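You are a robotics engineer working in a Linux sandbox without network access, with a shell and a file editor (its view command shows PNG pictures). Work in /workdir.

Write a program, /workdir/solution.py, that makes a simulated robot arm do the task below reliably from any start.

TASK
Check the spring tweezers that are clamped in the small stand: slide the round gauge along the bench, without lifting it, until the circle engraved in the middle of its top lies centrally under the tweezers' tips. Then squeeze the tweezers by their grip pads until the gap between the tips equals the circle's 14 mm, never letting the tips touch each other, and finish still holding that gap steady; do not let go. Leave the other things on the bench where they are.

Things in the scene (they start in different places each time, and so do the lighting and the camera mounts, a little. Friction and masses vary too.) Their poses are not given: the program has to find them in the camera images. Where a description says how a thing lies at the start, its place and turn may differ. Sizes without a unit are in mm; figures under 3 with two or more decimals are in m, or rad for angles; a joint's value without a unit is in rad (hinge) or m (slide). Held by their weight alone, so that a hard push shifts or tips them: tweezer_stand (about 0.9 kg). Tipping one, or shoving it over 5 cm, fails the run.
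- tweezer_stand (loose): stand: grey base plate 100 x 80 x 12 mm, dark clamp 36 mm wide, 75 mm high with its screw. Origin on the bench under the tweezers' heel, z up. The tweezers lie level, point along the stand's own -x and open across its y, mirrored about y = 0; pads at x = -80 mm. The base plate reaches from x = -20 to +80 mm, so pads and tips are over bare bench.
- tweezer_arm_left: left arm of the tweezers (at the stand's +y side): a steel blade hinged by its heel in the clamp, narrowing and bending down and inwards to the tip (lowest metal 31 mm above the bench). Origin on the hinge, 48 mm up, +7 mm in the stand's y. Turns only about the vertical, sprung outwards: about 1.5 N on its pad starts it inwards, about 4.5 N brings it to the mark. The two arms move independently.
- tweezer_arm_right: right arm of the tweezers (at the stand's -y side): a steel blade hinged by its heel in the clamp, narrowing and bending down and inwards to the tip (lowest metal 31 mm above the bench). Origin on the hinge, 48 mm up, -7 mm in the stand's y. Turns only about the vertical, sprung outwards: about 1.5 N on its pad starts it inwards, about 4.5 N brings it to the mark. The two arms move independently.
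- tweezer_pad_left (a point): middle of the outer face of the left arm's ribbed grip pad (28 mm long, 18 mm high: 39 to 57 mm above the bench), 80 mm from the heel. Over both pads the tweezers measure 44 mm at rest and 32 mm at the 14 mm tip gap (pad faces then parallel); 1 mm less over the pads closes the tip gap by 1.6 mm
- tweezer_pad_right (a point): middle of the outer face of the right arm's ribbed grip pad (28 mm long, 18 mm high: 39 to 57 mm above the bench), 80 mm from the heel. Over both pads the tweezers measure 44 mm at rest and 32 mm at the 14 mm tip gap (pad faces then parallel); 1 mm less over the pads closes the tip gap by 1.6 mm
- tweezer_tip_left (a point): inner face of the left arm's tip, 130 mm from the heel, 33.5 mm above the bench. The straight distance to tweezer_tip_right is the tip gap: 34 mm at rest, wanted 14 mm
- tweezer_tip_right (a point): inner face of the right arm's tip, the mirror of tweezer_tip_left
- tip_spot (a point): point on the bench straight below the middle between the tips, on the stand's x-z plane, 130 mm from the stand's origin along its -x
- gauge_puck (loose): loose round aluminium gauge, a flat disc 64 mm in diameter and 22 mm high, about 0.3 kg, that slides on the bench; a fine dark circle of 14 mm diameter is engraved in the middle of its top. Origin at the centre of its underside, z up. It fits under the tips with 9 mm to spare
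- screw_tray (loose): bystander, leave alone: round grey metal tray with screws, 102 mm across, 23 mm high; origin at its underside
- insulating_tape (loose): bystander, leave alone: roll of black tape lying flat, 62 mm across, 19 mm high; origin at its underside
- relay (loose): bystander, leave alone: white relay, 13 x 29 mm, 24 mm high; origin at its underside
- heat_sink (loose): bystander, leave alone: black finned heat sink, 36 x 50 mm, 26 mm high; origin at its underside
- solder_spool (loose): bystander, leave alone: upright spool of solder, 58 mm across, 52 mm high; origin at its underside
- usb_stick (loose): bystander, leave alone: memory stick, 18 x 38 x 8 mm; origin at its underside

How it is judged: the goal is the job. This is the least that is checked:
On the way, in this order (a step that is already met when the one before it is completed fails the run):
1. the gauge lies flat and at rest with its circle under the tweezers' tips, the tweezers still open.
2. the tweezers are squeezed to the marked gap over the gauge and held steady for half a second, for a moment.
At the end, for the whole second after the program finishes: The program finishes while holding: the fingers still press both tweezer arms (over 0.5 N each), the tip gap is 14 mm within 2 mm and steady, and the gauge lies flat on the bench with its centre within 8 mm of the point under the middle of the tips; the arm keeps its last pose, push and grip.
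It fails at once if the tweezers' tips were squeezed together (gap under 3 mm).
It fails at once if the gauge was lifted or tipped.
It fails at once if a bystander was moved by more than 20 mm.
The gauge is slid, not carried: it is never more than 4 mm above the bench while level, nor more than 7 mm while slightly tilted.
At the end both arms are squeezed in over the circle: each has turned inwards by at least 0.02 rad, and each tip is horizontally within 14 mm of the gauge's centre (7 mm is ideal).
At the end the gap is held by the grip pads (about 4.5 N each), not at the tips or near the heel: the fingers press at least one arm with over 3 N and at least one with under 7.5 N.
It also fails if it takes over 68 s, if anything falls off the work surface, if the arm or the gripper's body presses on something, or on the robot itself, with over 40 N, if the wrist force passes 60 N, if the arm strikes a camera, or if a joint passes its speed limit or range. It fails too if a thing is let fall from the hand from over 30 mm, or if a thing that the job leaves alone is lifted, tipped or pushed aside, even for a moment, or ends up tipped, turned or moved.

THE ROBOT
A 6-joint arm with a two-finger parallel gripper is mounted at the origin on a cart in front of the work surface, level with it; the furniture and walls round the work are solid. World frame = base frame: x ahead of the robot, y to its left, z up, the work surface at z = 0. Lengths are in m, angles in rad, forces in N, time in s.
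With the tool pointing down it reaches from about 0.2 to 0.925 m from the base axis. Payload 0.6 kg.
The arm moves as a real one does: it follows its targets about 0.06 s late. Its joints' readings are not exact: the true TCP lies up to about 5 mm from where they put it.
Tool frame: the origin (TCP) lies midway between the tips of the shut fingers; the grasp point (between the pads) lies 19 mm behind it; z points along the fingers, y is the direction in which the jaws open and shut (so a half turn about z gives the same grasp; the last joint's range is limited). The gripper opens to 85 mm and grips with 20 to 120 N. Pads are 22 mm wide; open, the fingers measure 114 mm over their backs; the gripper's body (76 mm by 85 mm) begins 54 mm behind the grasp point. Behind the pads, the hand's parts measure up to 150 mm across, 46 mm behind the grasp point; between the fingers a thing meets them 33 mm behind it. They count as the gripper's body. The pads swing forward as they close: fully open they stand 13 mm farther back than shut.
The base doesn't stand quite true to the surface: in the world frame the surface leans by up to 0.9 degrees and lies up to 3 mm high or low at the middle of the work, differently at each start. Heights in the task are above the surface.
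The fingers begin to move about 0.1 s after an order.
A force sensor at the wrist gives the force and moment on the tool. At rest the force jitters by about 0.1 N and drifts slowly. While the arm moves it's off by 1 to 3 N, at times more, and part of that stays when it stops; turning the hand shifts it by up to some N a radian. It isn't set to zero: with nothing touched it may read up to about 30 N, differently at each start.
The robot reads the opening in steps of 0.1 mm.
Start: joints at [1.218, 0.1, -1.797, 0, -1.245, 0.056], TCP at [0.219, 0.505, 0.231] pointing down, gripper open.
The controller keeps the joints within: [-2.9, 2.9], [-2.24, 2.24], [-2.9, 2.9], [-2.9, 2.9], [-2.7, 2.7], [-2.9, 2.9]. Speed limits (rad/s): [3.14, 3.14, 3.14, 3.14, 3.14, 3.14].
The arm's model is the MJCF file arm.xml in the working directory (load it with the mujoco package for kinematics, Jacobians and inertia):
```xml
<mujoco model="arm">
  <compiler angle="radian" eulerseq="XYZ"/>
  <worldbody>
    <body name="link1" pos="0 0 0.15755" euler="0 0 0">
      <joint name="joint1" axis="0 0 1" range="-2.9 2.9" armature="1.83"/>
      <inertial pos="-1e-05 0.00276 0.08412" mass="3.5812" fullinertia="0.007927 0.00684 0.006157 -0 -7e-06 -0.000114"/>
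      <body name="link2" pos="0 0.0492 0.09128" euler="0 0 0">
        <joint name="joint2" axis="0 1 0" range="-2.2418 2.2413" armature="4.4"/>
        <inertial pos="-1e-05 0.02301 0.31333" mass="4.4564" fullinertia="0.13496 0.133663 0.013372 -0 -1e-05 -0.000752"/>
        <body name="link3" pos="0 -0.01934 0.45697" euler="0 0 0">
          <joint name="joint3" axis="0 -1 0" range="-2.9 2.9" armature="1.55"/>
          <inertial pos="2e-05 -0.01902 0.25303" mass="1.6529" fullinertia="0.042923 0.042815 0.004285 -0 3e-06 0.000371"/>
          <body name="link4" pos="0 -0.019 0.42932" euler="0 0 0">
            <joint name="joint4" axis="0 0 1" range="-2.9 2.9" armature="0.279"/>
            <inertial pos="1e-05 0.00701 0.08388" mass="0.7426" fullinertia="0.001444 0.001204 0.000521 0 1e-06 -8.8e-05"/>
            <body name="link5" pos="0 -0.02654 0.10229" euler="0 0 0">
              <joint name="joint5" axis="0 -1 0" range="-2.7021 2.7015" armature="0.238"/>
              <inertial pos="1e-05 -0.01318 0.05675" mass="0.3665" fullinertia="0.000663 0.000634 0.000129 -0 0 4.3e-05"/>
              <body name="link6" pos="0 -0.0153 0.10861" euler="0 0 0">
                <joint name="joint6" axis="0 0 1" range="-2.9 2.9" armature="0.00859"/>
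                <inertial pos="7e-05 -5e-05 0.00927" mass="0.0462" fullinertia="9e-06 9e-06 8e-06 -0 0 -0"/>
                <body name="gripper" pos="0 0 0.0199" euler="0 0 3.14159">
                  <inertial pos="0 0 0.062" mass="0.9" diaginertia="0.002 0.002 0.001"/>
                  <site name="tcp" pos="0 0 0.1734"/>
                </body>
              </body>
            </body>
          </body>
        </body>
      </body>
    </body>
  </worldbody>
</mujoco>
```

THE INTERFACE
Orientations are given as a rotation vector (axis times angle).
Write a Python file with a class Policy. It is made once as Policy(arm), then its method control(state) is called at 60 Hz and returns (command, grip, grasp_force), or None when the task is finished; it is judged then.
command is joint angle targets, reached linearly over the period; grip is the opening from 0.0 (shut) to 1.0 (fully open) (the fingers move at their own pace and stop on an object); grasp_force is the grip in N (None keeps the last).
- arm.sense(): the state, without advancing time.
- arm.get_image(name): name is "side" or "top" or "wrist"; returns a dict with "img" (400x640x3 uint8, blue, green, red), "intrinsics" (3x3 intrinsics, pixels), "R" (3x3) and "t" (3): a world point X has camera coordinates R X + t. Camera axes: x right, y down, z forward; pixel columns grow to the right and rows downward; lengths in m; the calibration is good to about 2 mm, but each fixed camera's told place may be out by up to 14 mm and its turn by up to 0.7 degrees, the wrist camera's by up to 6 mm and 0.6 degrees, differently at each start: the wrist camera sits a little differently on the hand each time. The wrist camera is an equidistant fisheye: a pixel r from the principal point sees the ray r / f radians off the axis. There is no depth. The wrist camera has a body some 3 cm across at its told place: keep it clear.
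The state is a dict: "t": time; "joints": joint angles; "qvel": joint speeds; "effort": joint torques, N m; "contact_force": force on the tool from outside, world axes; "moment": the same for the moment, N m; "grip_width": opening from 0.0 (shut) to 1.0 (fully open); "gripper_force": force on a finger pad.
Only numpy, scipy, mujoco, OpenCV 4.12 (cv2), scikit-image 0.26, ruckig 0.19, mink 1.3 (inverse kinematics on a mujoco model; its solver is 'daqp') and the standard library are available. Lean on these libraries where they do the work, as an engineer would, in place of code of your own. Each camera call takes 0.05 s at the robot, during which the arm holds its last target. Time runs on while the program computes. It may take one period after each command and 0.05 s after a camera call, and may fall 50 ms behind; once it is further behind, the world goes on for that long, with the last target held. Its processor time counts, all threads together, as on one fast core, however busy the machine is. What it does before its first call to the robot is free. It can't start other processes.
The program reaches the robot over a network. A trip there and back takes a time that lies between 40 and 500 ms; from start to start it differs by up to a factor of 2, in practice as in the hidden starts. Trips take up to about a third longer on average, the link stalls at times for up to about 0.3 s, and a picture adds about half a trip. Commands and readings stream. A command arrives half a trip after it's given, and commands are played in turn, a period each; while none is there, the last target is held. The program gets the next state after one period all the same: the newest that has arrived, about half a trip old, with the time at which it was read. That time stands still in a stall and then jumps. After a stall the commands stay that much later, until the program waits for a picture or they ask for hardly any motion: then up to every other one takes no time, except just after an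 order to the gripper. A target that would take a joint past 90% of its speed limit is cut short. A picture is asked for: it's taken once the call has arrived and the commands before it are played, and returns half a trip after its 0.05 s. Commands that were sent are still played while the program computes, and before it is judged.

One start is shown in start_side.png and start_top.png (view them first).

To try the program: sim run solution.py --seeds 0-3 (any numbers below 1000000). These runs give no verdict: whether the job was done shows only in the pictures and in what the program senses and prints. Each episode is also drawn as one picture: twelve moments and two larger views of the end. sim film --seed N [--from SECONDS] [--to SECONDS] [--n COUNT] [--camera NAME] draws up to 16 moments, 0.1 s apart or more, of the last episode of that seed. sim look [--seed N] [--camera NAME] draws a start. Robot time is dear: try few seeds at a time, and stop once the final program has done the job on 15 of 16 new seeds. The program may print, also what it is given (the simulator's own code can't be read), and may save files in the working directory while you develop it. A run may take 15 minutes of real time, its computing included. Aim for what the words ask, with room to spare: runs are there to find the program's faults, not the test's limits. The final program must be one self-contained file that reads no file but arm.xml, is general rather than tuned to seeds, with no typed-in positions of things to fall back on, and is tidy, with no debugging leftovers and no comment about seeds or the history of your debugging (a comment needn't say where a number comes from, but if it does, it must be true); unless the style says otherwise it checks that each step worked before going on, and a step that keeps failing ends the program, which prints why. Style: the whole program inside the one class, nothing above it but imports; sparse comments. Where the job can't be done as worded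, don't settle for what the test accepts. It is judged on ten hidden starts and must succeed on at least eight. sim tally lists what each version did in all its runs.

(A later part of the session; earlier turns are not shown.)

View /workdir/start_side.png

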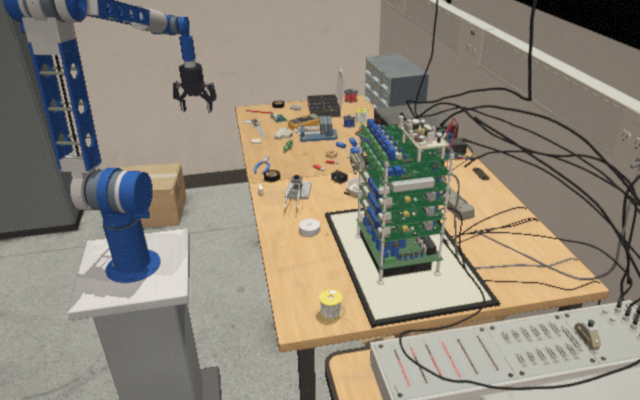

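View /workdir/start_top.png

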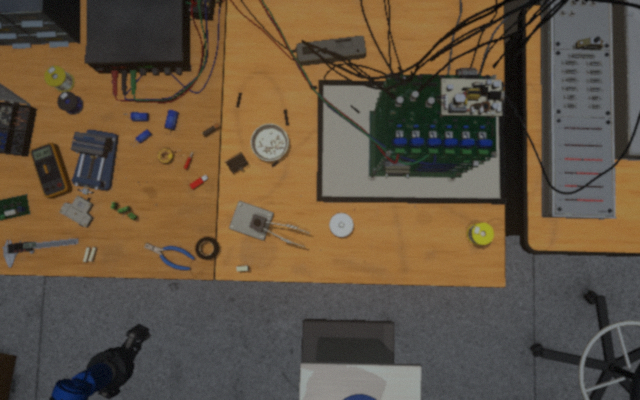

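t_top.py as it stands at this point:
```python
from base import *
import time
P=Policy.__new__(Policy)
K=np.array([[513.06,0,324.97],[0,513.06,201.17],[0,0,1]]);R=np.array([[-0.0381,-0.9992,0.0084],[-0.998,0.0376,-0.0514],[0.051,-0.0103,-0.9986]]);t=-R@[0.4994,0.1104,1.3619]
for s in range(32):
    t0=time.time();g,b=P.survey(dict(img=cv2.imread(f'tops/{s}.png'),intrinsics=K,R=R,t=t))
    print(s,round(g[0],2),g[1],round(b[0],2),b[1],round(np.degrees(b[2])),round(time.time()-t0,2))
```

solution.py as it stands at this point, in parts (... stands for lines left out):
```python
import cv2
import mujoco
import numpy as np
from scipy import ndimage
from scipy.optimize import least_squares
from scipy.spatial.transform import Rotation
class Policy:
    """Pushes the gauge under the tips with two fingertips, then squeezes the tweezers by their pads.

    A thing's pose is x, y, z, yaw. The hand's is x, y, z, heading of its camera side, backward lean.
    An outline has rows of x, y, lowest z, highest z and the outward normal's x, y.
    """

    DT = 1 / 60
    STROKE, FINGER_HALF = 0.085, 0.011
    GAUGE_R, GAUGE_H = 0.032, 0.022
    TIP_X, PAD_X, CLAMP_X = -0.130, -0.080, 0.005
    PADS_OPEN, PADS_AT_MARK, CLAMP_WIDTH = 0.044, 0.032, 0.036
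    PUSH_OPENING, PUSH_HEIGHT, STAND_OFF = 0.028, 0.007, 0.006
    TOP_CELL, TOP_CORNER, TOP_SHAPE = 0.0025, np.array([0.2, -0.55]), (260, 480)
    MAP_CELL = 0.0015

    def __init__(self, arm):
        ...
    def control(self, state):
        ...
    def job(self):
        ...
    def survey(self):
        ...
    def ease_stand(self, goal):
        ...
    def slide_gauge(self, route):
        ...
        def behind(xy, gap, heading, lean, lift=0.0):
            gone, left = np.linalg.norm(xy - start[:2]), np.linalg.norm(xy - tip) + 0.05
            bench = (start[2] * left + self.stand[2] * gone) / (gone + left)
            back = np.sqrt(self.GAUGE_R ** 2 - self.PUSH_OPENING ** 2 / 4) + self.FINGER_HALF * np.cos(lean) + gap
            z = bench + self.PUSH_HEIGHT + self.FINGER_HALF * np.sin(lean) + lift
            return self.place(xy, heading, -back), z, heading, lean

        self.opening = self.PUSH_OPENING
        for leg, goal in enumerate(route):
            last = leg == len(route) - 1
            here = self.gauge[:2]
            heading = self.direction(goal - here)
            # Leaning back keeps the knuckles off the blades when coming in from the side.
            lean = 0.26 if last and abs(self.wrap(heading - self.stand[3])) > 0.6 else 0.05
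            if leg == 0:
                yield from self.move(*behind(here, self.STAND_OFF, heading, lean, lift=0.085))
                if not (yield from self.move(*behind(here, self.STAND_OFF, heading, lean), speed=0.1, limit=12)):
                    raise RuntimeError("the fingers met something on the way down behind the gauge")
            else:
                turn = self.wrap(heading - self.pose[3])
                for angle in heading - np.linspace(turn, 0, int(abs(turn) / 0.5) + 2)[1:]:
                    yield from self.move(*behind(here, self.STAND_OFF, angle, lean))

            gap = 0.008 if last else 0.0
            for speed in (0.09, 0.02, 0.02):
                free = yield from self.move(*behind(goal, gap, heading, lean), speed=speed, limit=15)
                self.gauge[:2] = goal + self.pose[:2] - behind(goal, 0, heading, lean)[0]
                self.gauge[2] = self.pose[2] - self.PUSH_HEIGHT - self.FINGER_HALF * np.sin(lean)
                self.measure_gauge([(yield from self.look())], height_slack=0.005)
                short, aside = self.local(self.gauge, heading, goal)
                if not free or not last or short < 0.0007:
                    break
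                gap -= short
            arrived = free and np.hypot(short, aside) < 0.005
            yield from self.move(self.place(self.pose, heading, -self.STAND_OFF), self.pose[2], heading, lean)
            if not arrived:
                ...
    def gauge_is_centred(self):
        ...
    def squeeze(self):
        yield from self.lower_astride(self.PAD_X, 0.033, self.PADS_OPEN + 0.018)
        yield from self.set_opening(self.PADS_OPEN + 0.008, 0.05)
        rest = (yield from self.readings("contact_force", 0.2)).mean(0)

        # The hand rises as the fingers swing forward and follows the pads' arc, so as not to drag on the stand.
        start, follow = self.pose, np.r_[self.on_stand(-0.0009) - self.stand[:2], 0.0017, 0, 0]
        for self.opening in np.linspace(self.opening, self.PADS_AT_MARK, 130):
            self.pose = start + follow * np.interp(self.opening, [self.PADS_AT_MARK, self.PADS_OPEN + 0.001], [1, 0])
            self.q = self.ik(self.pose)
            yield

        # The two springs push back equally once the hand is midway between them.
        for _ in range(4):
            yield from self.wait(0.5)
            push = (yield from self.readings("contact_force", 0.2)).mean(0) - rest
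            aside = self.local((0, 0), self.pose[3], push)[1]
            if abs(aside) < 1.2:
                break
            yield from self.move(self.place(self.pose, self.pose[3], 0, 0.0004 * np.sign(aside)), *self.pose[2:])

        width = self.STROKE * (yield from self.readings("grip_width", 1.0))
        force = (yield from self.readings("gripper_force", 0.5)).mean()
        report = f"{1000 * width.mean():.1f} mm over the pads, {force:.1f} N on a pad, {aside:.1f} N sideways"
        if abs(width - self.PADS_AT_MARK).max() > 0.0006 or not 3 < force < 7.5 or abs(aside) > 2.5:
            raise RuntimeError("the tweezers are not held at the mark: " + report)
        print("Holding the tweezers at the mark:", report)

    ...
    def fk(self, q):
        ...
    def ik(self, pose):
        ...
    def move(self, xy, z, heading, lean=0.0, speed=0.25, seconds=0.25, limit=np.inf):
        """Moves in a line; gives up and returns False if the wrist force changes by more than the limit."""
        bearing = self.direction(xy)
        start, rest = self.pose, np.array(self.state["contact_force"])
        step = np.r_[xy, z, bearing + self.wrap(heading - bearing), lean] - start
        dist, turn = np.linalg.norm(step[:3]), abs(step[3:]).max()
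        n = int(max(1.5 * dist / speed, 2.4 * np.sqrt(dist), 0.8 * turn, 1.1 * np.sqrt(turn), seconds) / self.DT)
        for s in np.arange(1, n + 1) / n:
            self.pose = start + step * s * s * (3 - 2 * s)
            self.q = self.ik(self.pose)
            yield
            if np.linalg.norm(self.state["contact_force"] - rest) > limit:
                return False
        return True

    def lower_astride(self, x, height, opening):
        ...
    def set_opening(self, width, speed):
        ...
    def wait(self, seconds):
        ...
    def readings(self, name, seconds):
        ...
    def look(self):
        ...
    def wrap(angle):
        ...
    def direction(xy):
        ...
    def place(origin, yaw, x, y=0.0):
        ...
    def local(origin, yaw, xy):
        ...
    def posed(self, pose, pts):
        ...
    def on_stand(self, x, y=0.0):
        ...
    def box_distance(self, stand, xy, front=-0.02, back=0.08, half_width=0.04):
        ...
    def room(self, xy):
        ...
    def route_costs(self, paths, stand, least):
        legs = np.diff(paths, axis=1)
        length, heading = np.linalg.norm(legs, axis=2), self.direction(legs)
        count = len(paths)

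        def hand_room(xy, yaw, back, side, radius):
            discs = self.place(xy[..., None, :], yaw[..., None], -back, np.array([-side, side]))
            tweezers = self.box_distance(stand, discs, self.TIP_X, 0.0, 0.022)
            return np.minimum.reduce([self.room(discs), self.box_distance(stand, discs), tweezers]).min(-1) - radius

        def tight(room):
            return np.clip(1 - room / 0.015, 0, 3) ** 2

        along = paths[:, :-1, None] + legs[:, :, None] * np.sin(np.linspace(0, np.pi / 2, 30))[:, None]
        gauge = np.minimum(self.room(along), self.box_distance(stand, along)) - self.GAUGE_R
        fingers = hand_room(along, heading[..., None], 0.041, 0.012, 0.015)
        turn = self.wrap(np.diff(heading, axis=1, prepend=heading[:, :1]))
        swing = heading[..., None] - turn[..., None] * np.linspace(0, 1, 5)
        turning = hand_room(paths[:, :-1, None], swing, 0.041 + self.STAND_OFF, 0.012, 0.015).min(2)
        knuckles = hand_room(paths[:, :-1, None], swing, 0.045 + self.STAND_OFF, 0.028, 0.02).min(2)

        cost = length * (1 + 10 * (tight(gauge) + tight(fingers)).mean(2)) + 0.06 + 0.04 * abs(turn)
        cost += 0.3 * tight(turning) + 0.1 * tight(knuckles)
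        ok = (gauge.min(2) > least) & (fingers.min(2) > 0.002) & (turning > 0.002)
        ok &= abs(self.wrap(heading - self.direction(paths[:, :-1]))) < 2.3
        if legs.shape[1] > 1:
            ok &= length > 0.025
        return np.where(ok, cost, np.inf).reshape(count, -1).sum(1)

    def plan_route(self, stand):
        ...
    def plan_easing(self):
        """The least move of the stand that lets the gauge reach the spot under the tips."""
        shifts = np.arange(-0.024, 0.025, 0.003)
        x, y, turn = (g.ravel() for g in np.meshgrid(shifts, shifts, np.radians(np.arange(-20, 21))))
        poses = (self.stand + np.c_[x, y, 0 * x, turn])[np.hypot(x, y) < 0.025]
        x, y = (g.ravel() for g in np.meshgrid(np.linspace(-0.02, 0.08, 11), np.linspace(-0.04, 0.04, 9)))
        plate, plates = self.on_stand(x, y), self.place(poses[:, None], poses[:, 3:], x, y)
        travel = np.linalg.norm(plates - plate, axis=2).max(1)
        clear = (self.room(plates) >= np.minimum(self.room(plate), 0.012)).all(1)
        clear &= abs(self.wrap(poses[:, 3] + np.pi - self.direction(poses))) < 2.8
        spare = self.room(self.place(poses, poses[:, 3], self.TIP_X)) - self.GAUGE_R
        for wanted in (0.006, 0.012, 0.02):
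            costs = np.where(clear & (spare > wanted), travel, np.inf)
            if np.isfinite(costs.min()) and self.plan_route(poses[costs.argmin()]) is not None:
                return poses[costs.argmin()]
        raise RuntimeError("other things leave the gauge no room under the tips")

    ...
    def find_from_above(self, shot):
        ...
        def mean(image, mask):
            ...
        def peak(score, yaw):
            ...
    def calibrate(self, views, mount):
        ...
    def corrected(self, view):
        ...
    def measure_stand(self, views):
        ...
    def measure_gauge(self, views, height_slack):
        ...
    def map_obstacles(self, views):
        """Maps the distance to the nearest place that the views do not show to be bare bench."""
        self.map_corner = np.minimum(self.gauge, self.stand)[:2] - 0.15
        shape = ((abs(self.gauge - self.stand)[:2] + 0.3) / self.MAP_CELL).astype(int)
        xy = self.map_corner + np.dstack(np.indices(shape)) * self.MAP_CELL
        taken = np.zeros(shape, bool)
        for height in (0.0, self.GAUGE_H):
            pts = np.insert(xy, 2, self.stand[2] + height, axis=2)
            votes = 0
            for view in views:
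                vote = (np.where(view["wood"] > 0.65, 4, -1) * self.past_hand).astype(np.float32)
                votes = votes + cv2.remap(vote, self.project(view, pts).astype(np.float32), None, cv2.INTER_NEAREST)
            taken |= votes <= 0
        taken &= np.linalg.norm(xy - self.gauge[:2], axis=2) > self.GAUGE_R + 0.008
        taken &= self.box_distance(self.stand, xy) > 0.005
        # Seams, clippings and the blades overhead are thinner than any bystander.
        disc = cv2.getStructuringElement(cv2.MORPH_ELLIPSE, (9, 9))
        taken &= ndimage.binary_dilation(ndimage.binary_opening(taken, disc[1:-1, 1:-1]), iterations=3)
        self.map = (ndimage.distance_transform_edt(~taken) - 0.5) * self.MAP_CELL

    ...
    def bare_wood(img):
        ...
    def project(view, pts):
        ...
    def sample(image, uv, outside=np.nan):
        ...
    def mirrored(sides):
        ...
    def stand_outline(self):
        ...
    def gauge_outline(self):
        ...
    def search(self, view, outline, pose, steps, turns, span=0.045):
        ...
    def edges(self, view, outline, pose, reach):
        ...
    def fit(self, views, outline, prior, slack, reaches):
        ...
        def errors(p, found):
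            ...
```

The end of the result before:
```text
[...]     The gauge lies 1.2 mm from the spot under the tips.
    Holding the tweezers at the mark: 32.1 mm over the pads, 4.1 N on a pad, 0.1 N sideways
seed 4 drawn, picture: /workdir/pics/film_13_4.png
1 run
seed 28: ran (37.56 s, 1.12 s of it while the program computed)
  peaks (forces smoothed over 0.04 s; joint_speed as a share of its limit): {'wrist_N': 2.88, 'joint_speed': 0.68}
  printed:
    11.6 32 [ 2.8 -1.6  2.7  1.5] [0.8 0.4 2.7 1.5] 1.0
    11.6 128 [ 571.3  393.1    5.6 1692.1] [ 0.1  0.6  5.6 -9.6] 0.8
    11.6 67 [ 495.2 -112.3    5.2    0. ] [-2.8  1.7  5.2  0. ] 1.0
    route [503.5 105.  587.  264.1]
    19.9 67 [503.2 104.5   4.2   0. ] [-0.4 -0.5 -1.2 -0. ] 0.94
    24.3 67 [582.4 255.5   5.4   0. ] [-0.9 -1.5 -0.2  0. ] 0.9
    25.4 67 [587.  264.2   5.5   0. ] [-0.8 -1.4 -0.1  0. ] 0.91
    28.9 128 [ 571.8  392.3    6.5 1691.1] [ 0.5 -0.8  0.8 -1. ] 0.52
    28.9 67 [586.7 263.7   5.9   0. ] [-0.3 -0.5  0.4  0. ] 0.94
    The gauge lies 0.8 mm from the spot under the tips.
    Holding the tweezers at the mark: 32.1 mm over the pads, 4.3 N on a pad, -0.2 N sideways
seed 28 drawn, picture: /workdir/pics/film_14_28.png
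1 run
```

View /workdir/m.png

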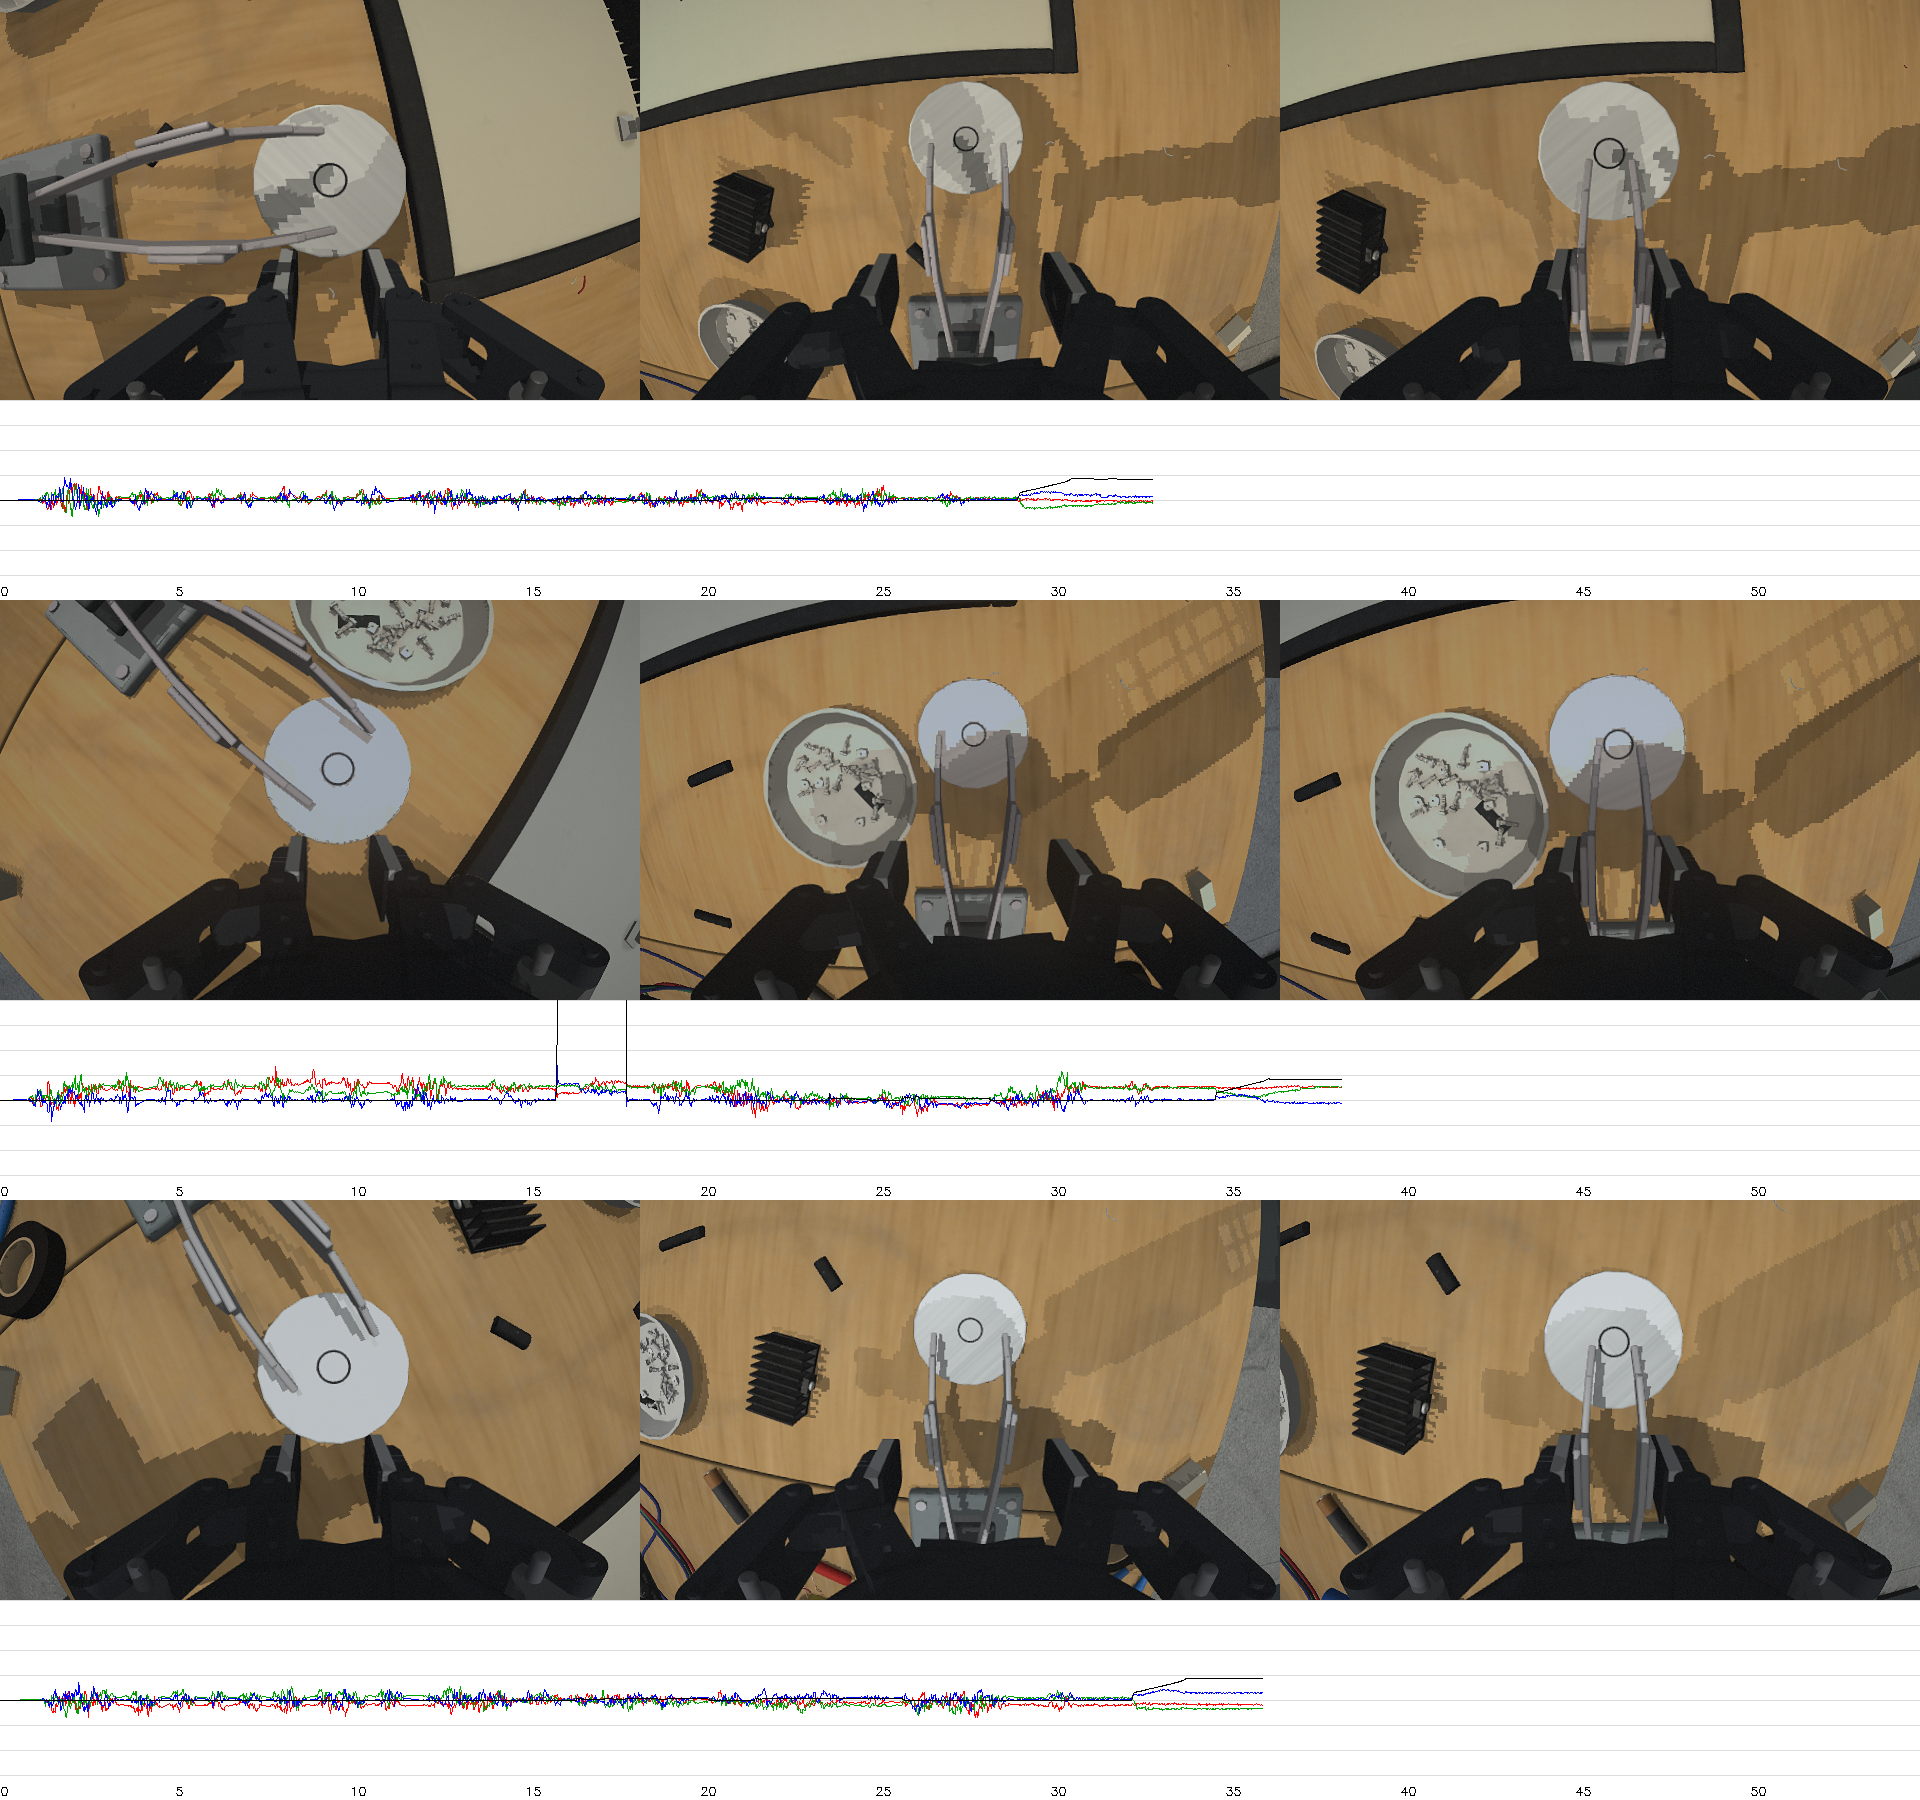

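```bash
cd /workdir; cat > t_gap.py <<'E'
from solution import *
import pickle
P=Policy(None);A=[];B=[]
def rect(v,st,z,cx,half,n):
    y,x=np.meshgrid(np.linspace(-half,half,n),np.linspace(-half,half,n)+cx)
    return cv2.remap(v['img'],P.project(v,P.posed(st,np.dstack([x,y,0*x+z]))).astype(np.float32),None,cv2.INTER_CUBIC),P.place(st,st[3],x,y)
for s in (25,4,28):
    l=pickle.load(open(f'd/r_{s}.pk','rb'))
    for v,L,g in((l['V'][-1],A,7),(l['V'][-2],B,17)):
        im=rect(v,l['stand'],.035,-.13,.025,601)[0]
        for k in(-g,g):cv2.line(im,(300+12*k,200),(300+12*k,300),(0,0,255))
        L.append(im)
l=pickle.load(open('d/r_4.pk','rb'));P.__dict__.update(l);C=[]
for v in(P.corrected(l['V'][2]),P.corrected(l['V'][4]),l['V'][-2]):
    im,xy=rect(v,l['stand'],.022,-.13,.15,601);m=P.room(xy)<=0
    im[m^ndimage.binary_erosion(m)]=(0,0,255);C.append(im)
cv2.imwrite('m.png',np.vstack([np.hstack(x) for x in(A,B,C)]))
E
python3 t_gap.py
```

View /workdir/m.png

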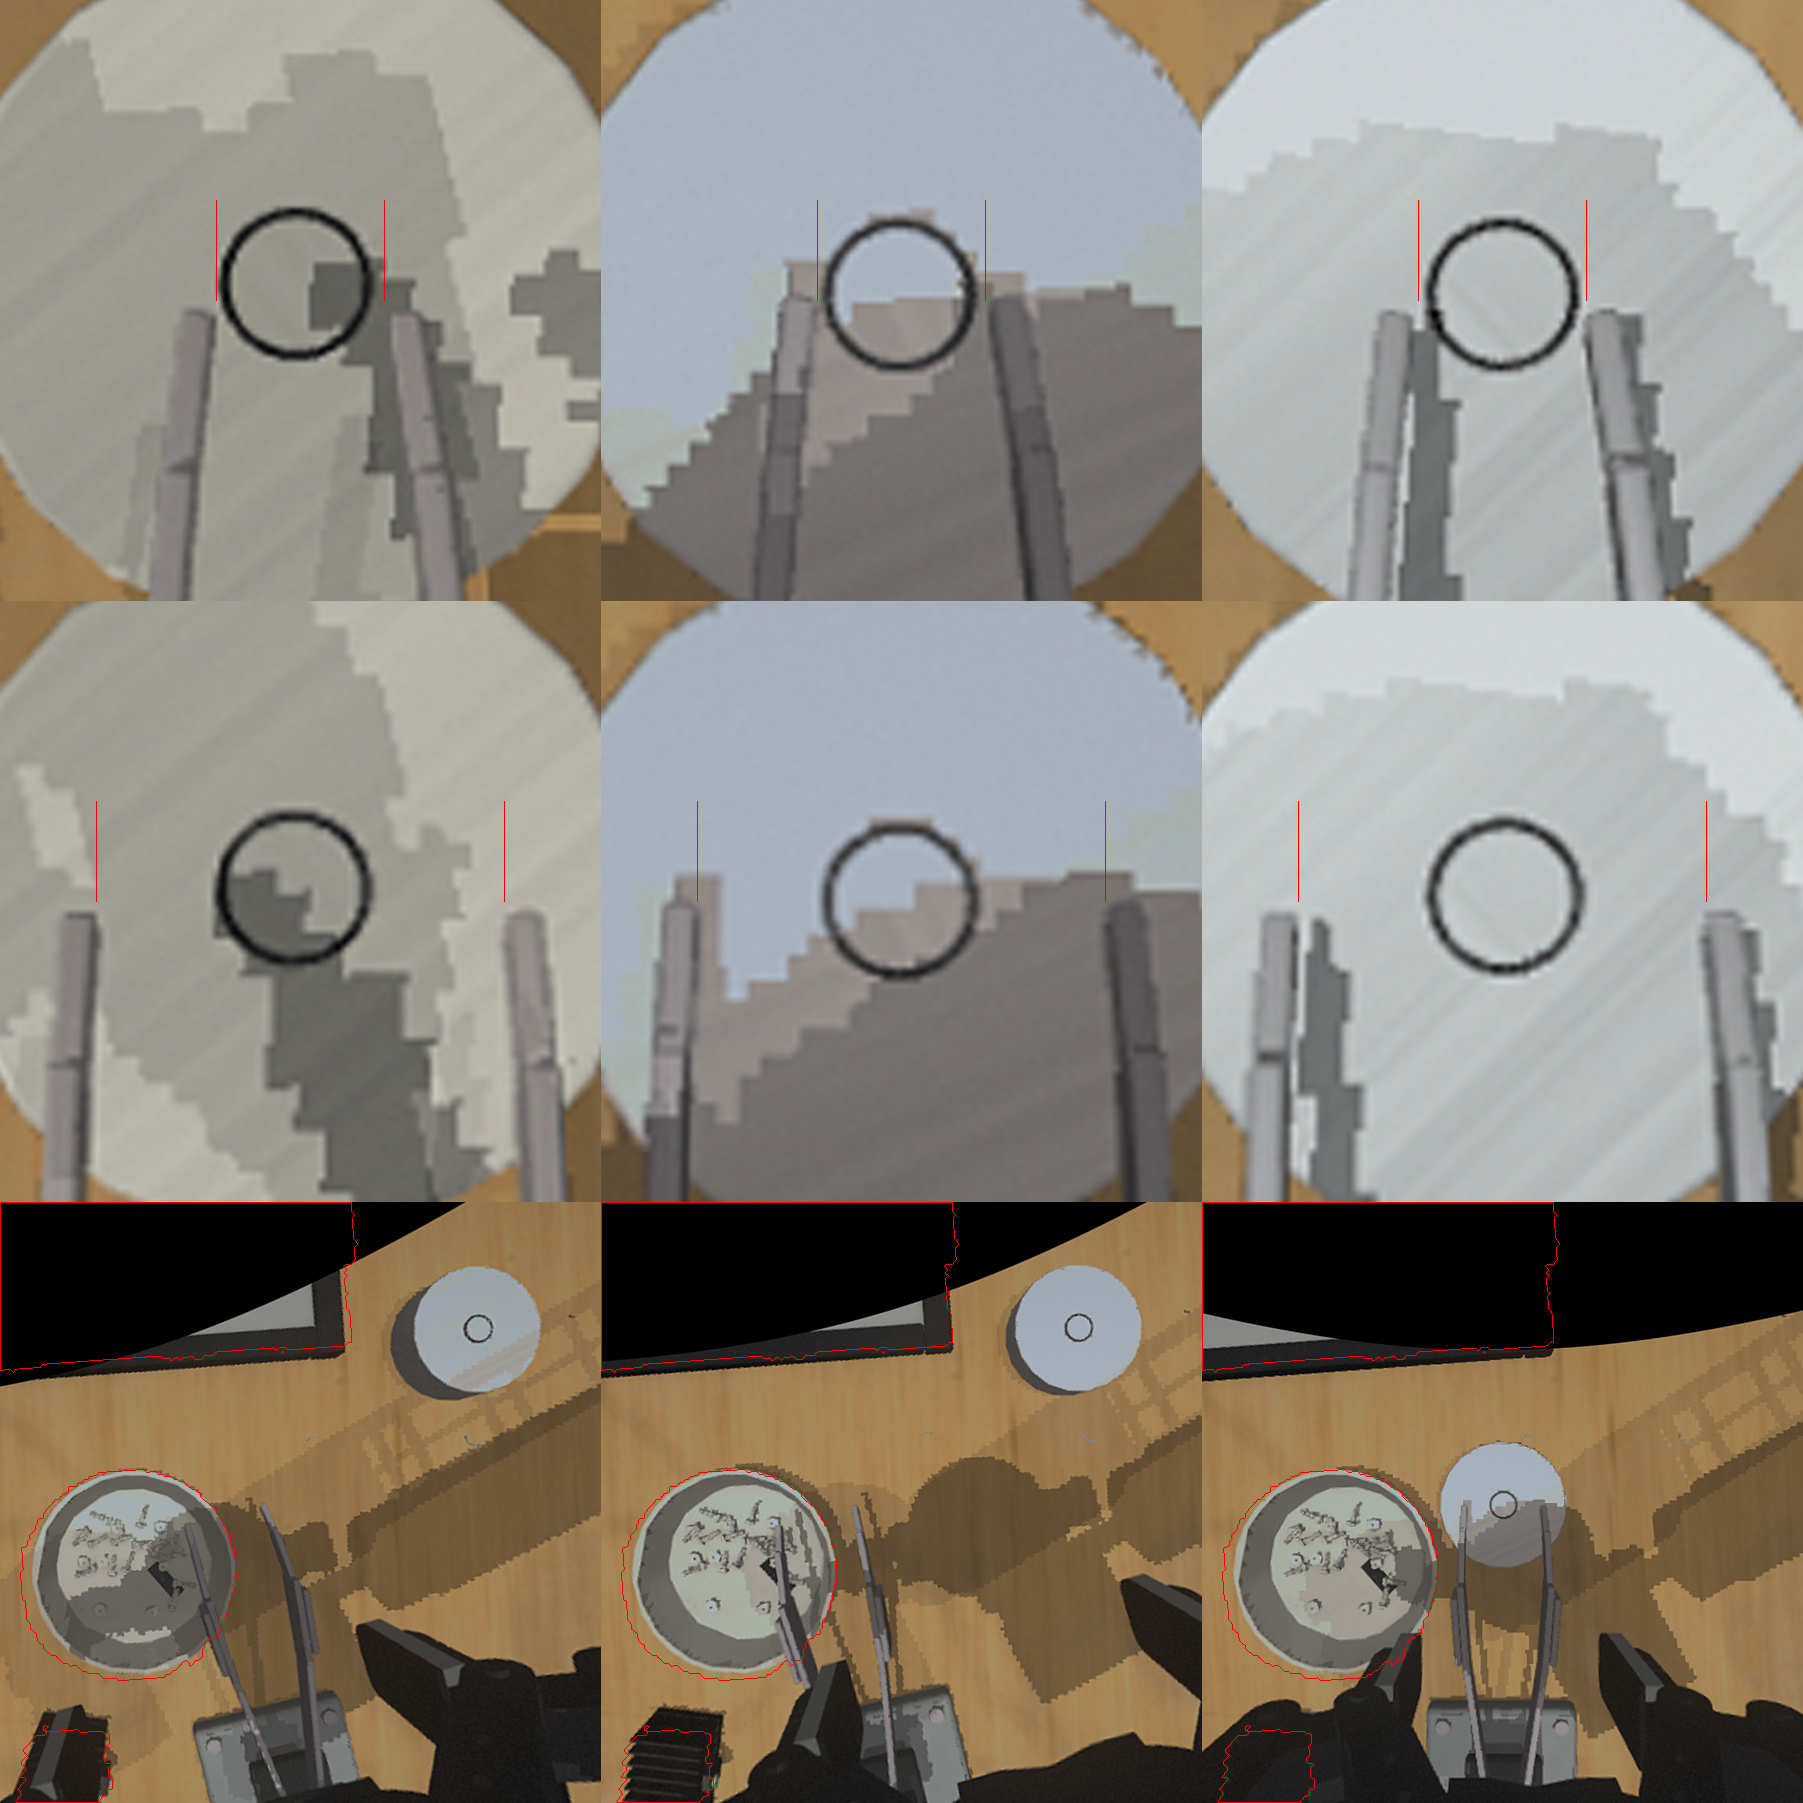

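```bash
cd /workdir; python3 - <<'E'
s=open('solution.py').read()
def rep(a,b):
    global s
    assert s.count(a)==1,a
    s=s.replace(a,b)
rep("    STROKE, FINGER_HALF = 0.085, 0.011\n","    STROKE, FINGER_HALF, FINGER_GIVE, WRIST_TURN = 0.085, 0.011, 0.00035, 2.8\n")
rep("np.linspace(self.opening, self.PADS_AT_MARK, 130)","np.linspace(self.opening, self.PADS_AT_MARK - self.FINGER_GIVE, 130)")
rep("abs(width - self.PADS_AT_MARK).max()","abs(width - self.opening).max()")
rep('''f"{1000 * width.mean():.1f} mm over the pads,''','''f"fingers {1000 * width.mean():.1f} mm apart,''')
rep('''        start, rest = self.pose, np.array(self.state["contact_force"])
        step = np.r_[xy, z, bearing + self.wrap(heading - bearing), lean] - start
''','''        heading = bearing + np.clip(self.wrap(heading - bearing), -self.WRIST_TURN, self.WRIST_TURN)
        start, rest = self.pose, np.array(self.state["contact_force"])
        step = np.r_[xy, z, heading, lean] - start
''')
rep("self.direction(poses))) < 2.8","self.direction(poses))) < self.WRIST_TURN")
rep("np.minimum(self.room(plate), 0.012)","np.minimum(self.room(plate) - 0.0005, 0.008)")
rep("        count = len(paths)\n","")
rep(".reshape(count, -1).sum(1)",".sum(1)")
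rep("            arrived = free and np.hypot(short, aside) < 0.005\n","")
rep("            if not arrived:","            if not free or np.hypot(short, aside) > 0.005:")
rep('''(9, 9))
        taken &= ndimage.binary_dilation(ndimage.binary_opening(taken, disc[1:-1, 1:-1]), iterations=3)''','''(7, 7))
        taken &= ndimage.binary_dilation(ndimage.binary_opening(taken, disc), iterations=3)''')
open('solution.py','w').write(s)
E
for s in $(seq 32 91); do f=$(sim look --seed $s --camera top | awk '{print $2}'); mv $f tops/$s.png; done
cat > t_top.py <<'E'
from solution import *
P=Policy(None)
K=np.array([[513.06,0,324.97],[0,513.06,201.17],[0,0,1]]);R=np.array([[-0.0381,-0.9992,0.0084],[-0.998,0.0376,-0.0514],[0.051,-0.0103,-0.9986]]);t=-R@[0.4994,0.1104,1.3619]
I=[];Y=[]
def px(p,z):q=K@(R@np.r_[p[:2],z]+t);return tuple(np.round(q[:2]/q[2]).astype(int))
for s in range(32,92):
    im=cv2.imread(f'tops/{s}.png');g,P.stand=P.find_from_above(dict(img=im,intrinsics=K,R=R,t=t));Y.append(np.degrees(P.stand[3]-P.direction(P.stand)))
    cv2.circle(im,px(g,.017),2,(0,0,255),-1);cv2.circle(im,px(P.on_stand(-.13),.017),12,(0,0,255))
    im=im[110:295,180:505].copy();cv2.putText(im,str(s),(290,20),0,.6,(255,255,255),2);I.append(im)
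print(np.sort(Y).round())
cv2.imwrite('m.png',np.vstack([np.hstack(I[i:i+6]) for i in range(0,60,6)]))
E
rm m.png; python3 t_top.py
```

View /workdir/m.png

```text
[15. 21. 23. 24. 25. 26. 26. 26. 28. 32. 38. 40. 42. 44. 44. 45. 45. 47.
 48. 49. 49. 51. 51. 51. 52. 53. 53. 53. 54. 55. 55. 56. 56. 56. 56. 56.
 58. 59. 60. 60. 60. 61. 62. 62. 62. 63. 63. 64. 64. 64. 65. 67. 69. 72.
 74. 79. 79. 81. 83. 85.]
```

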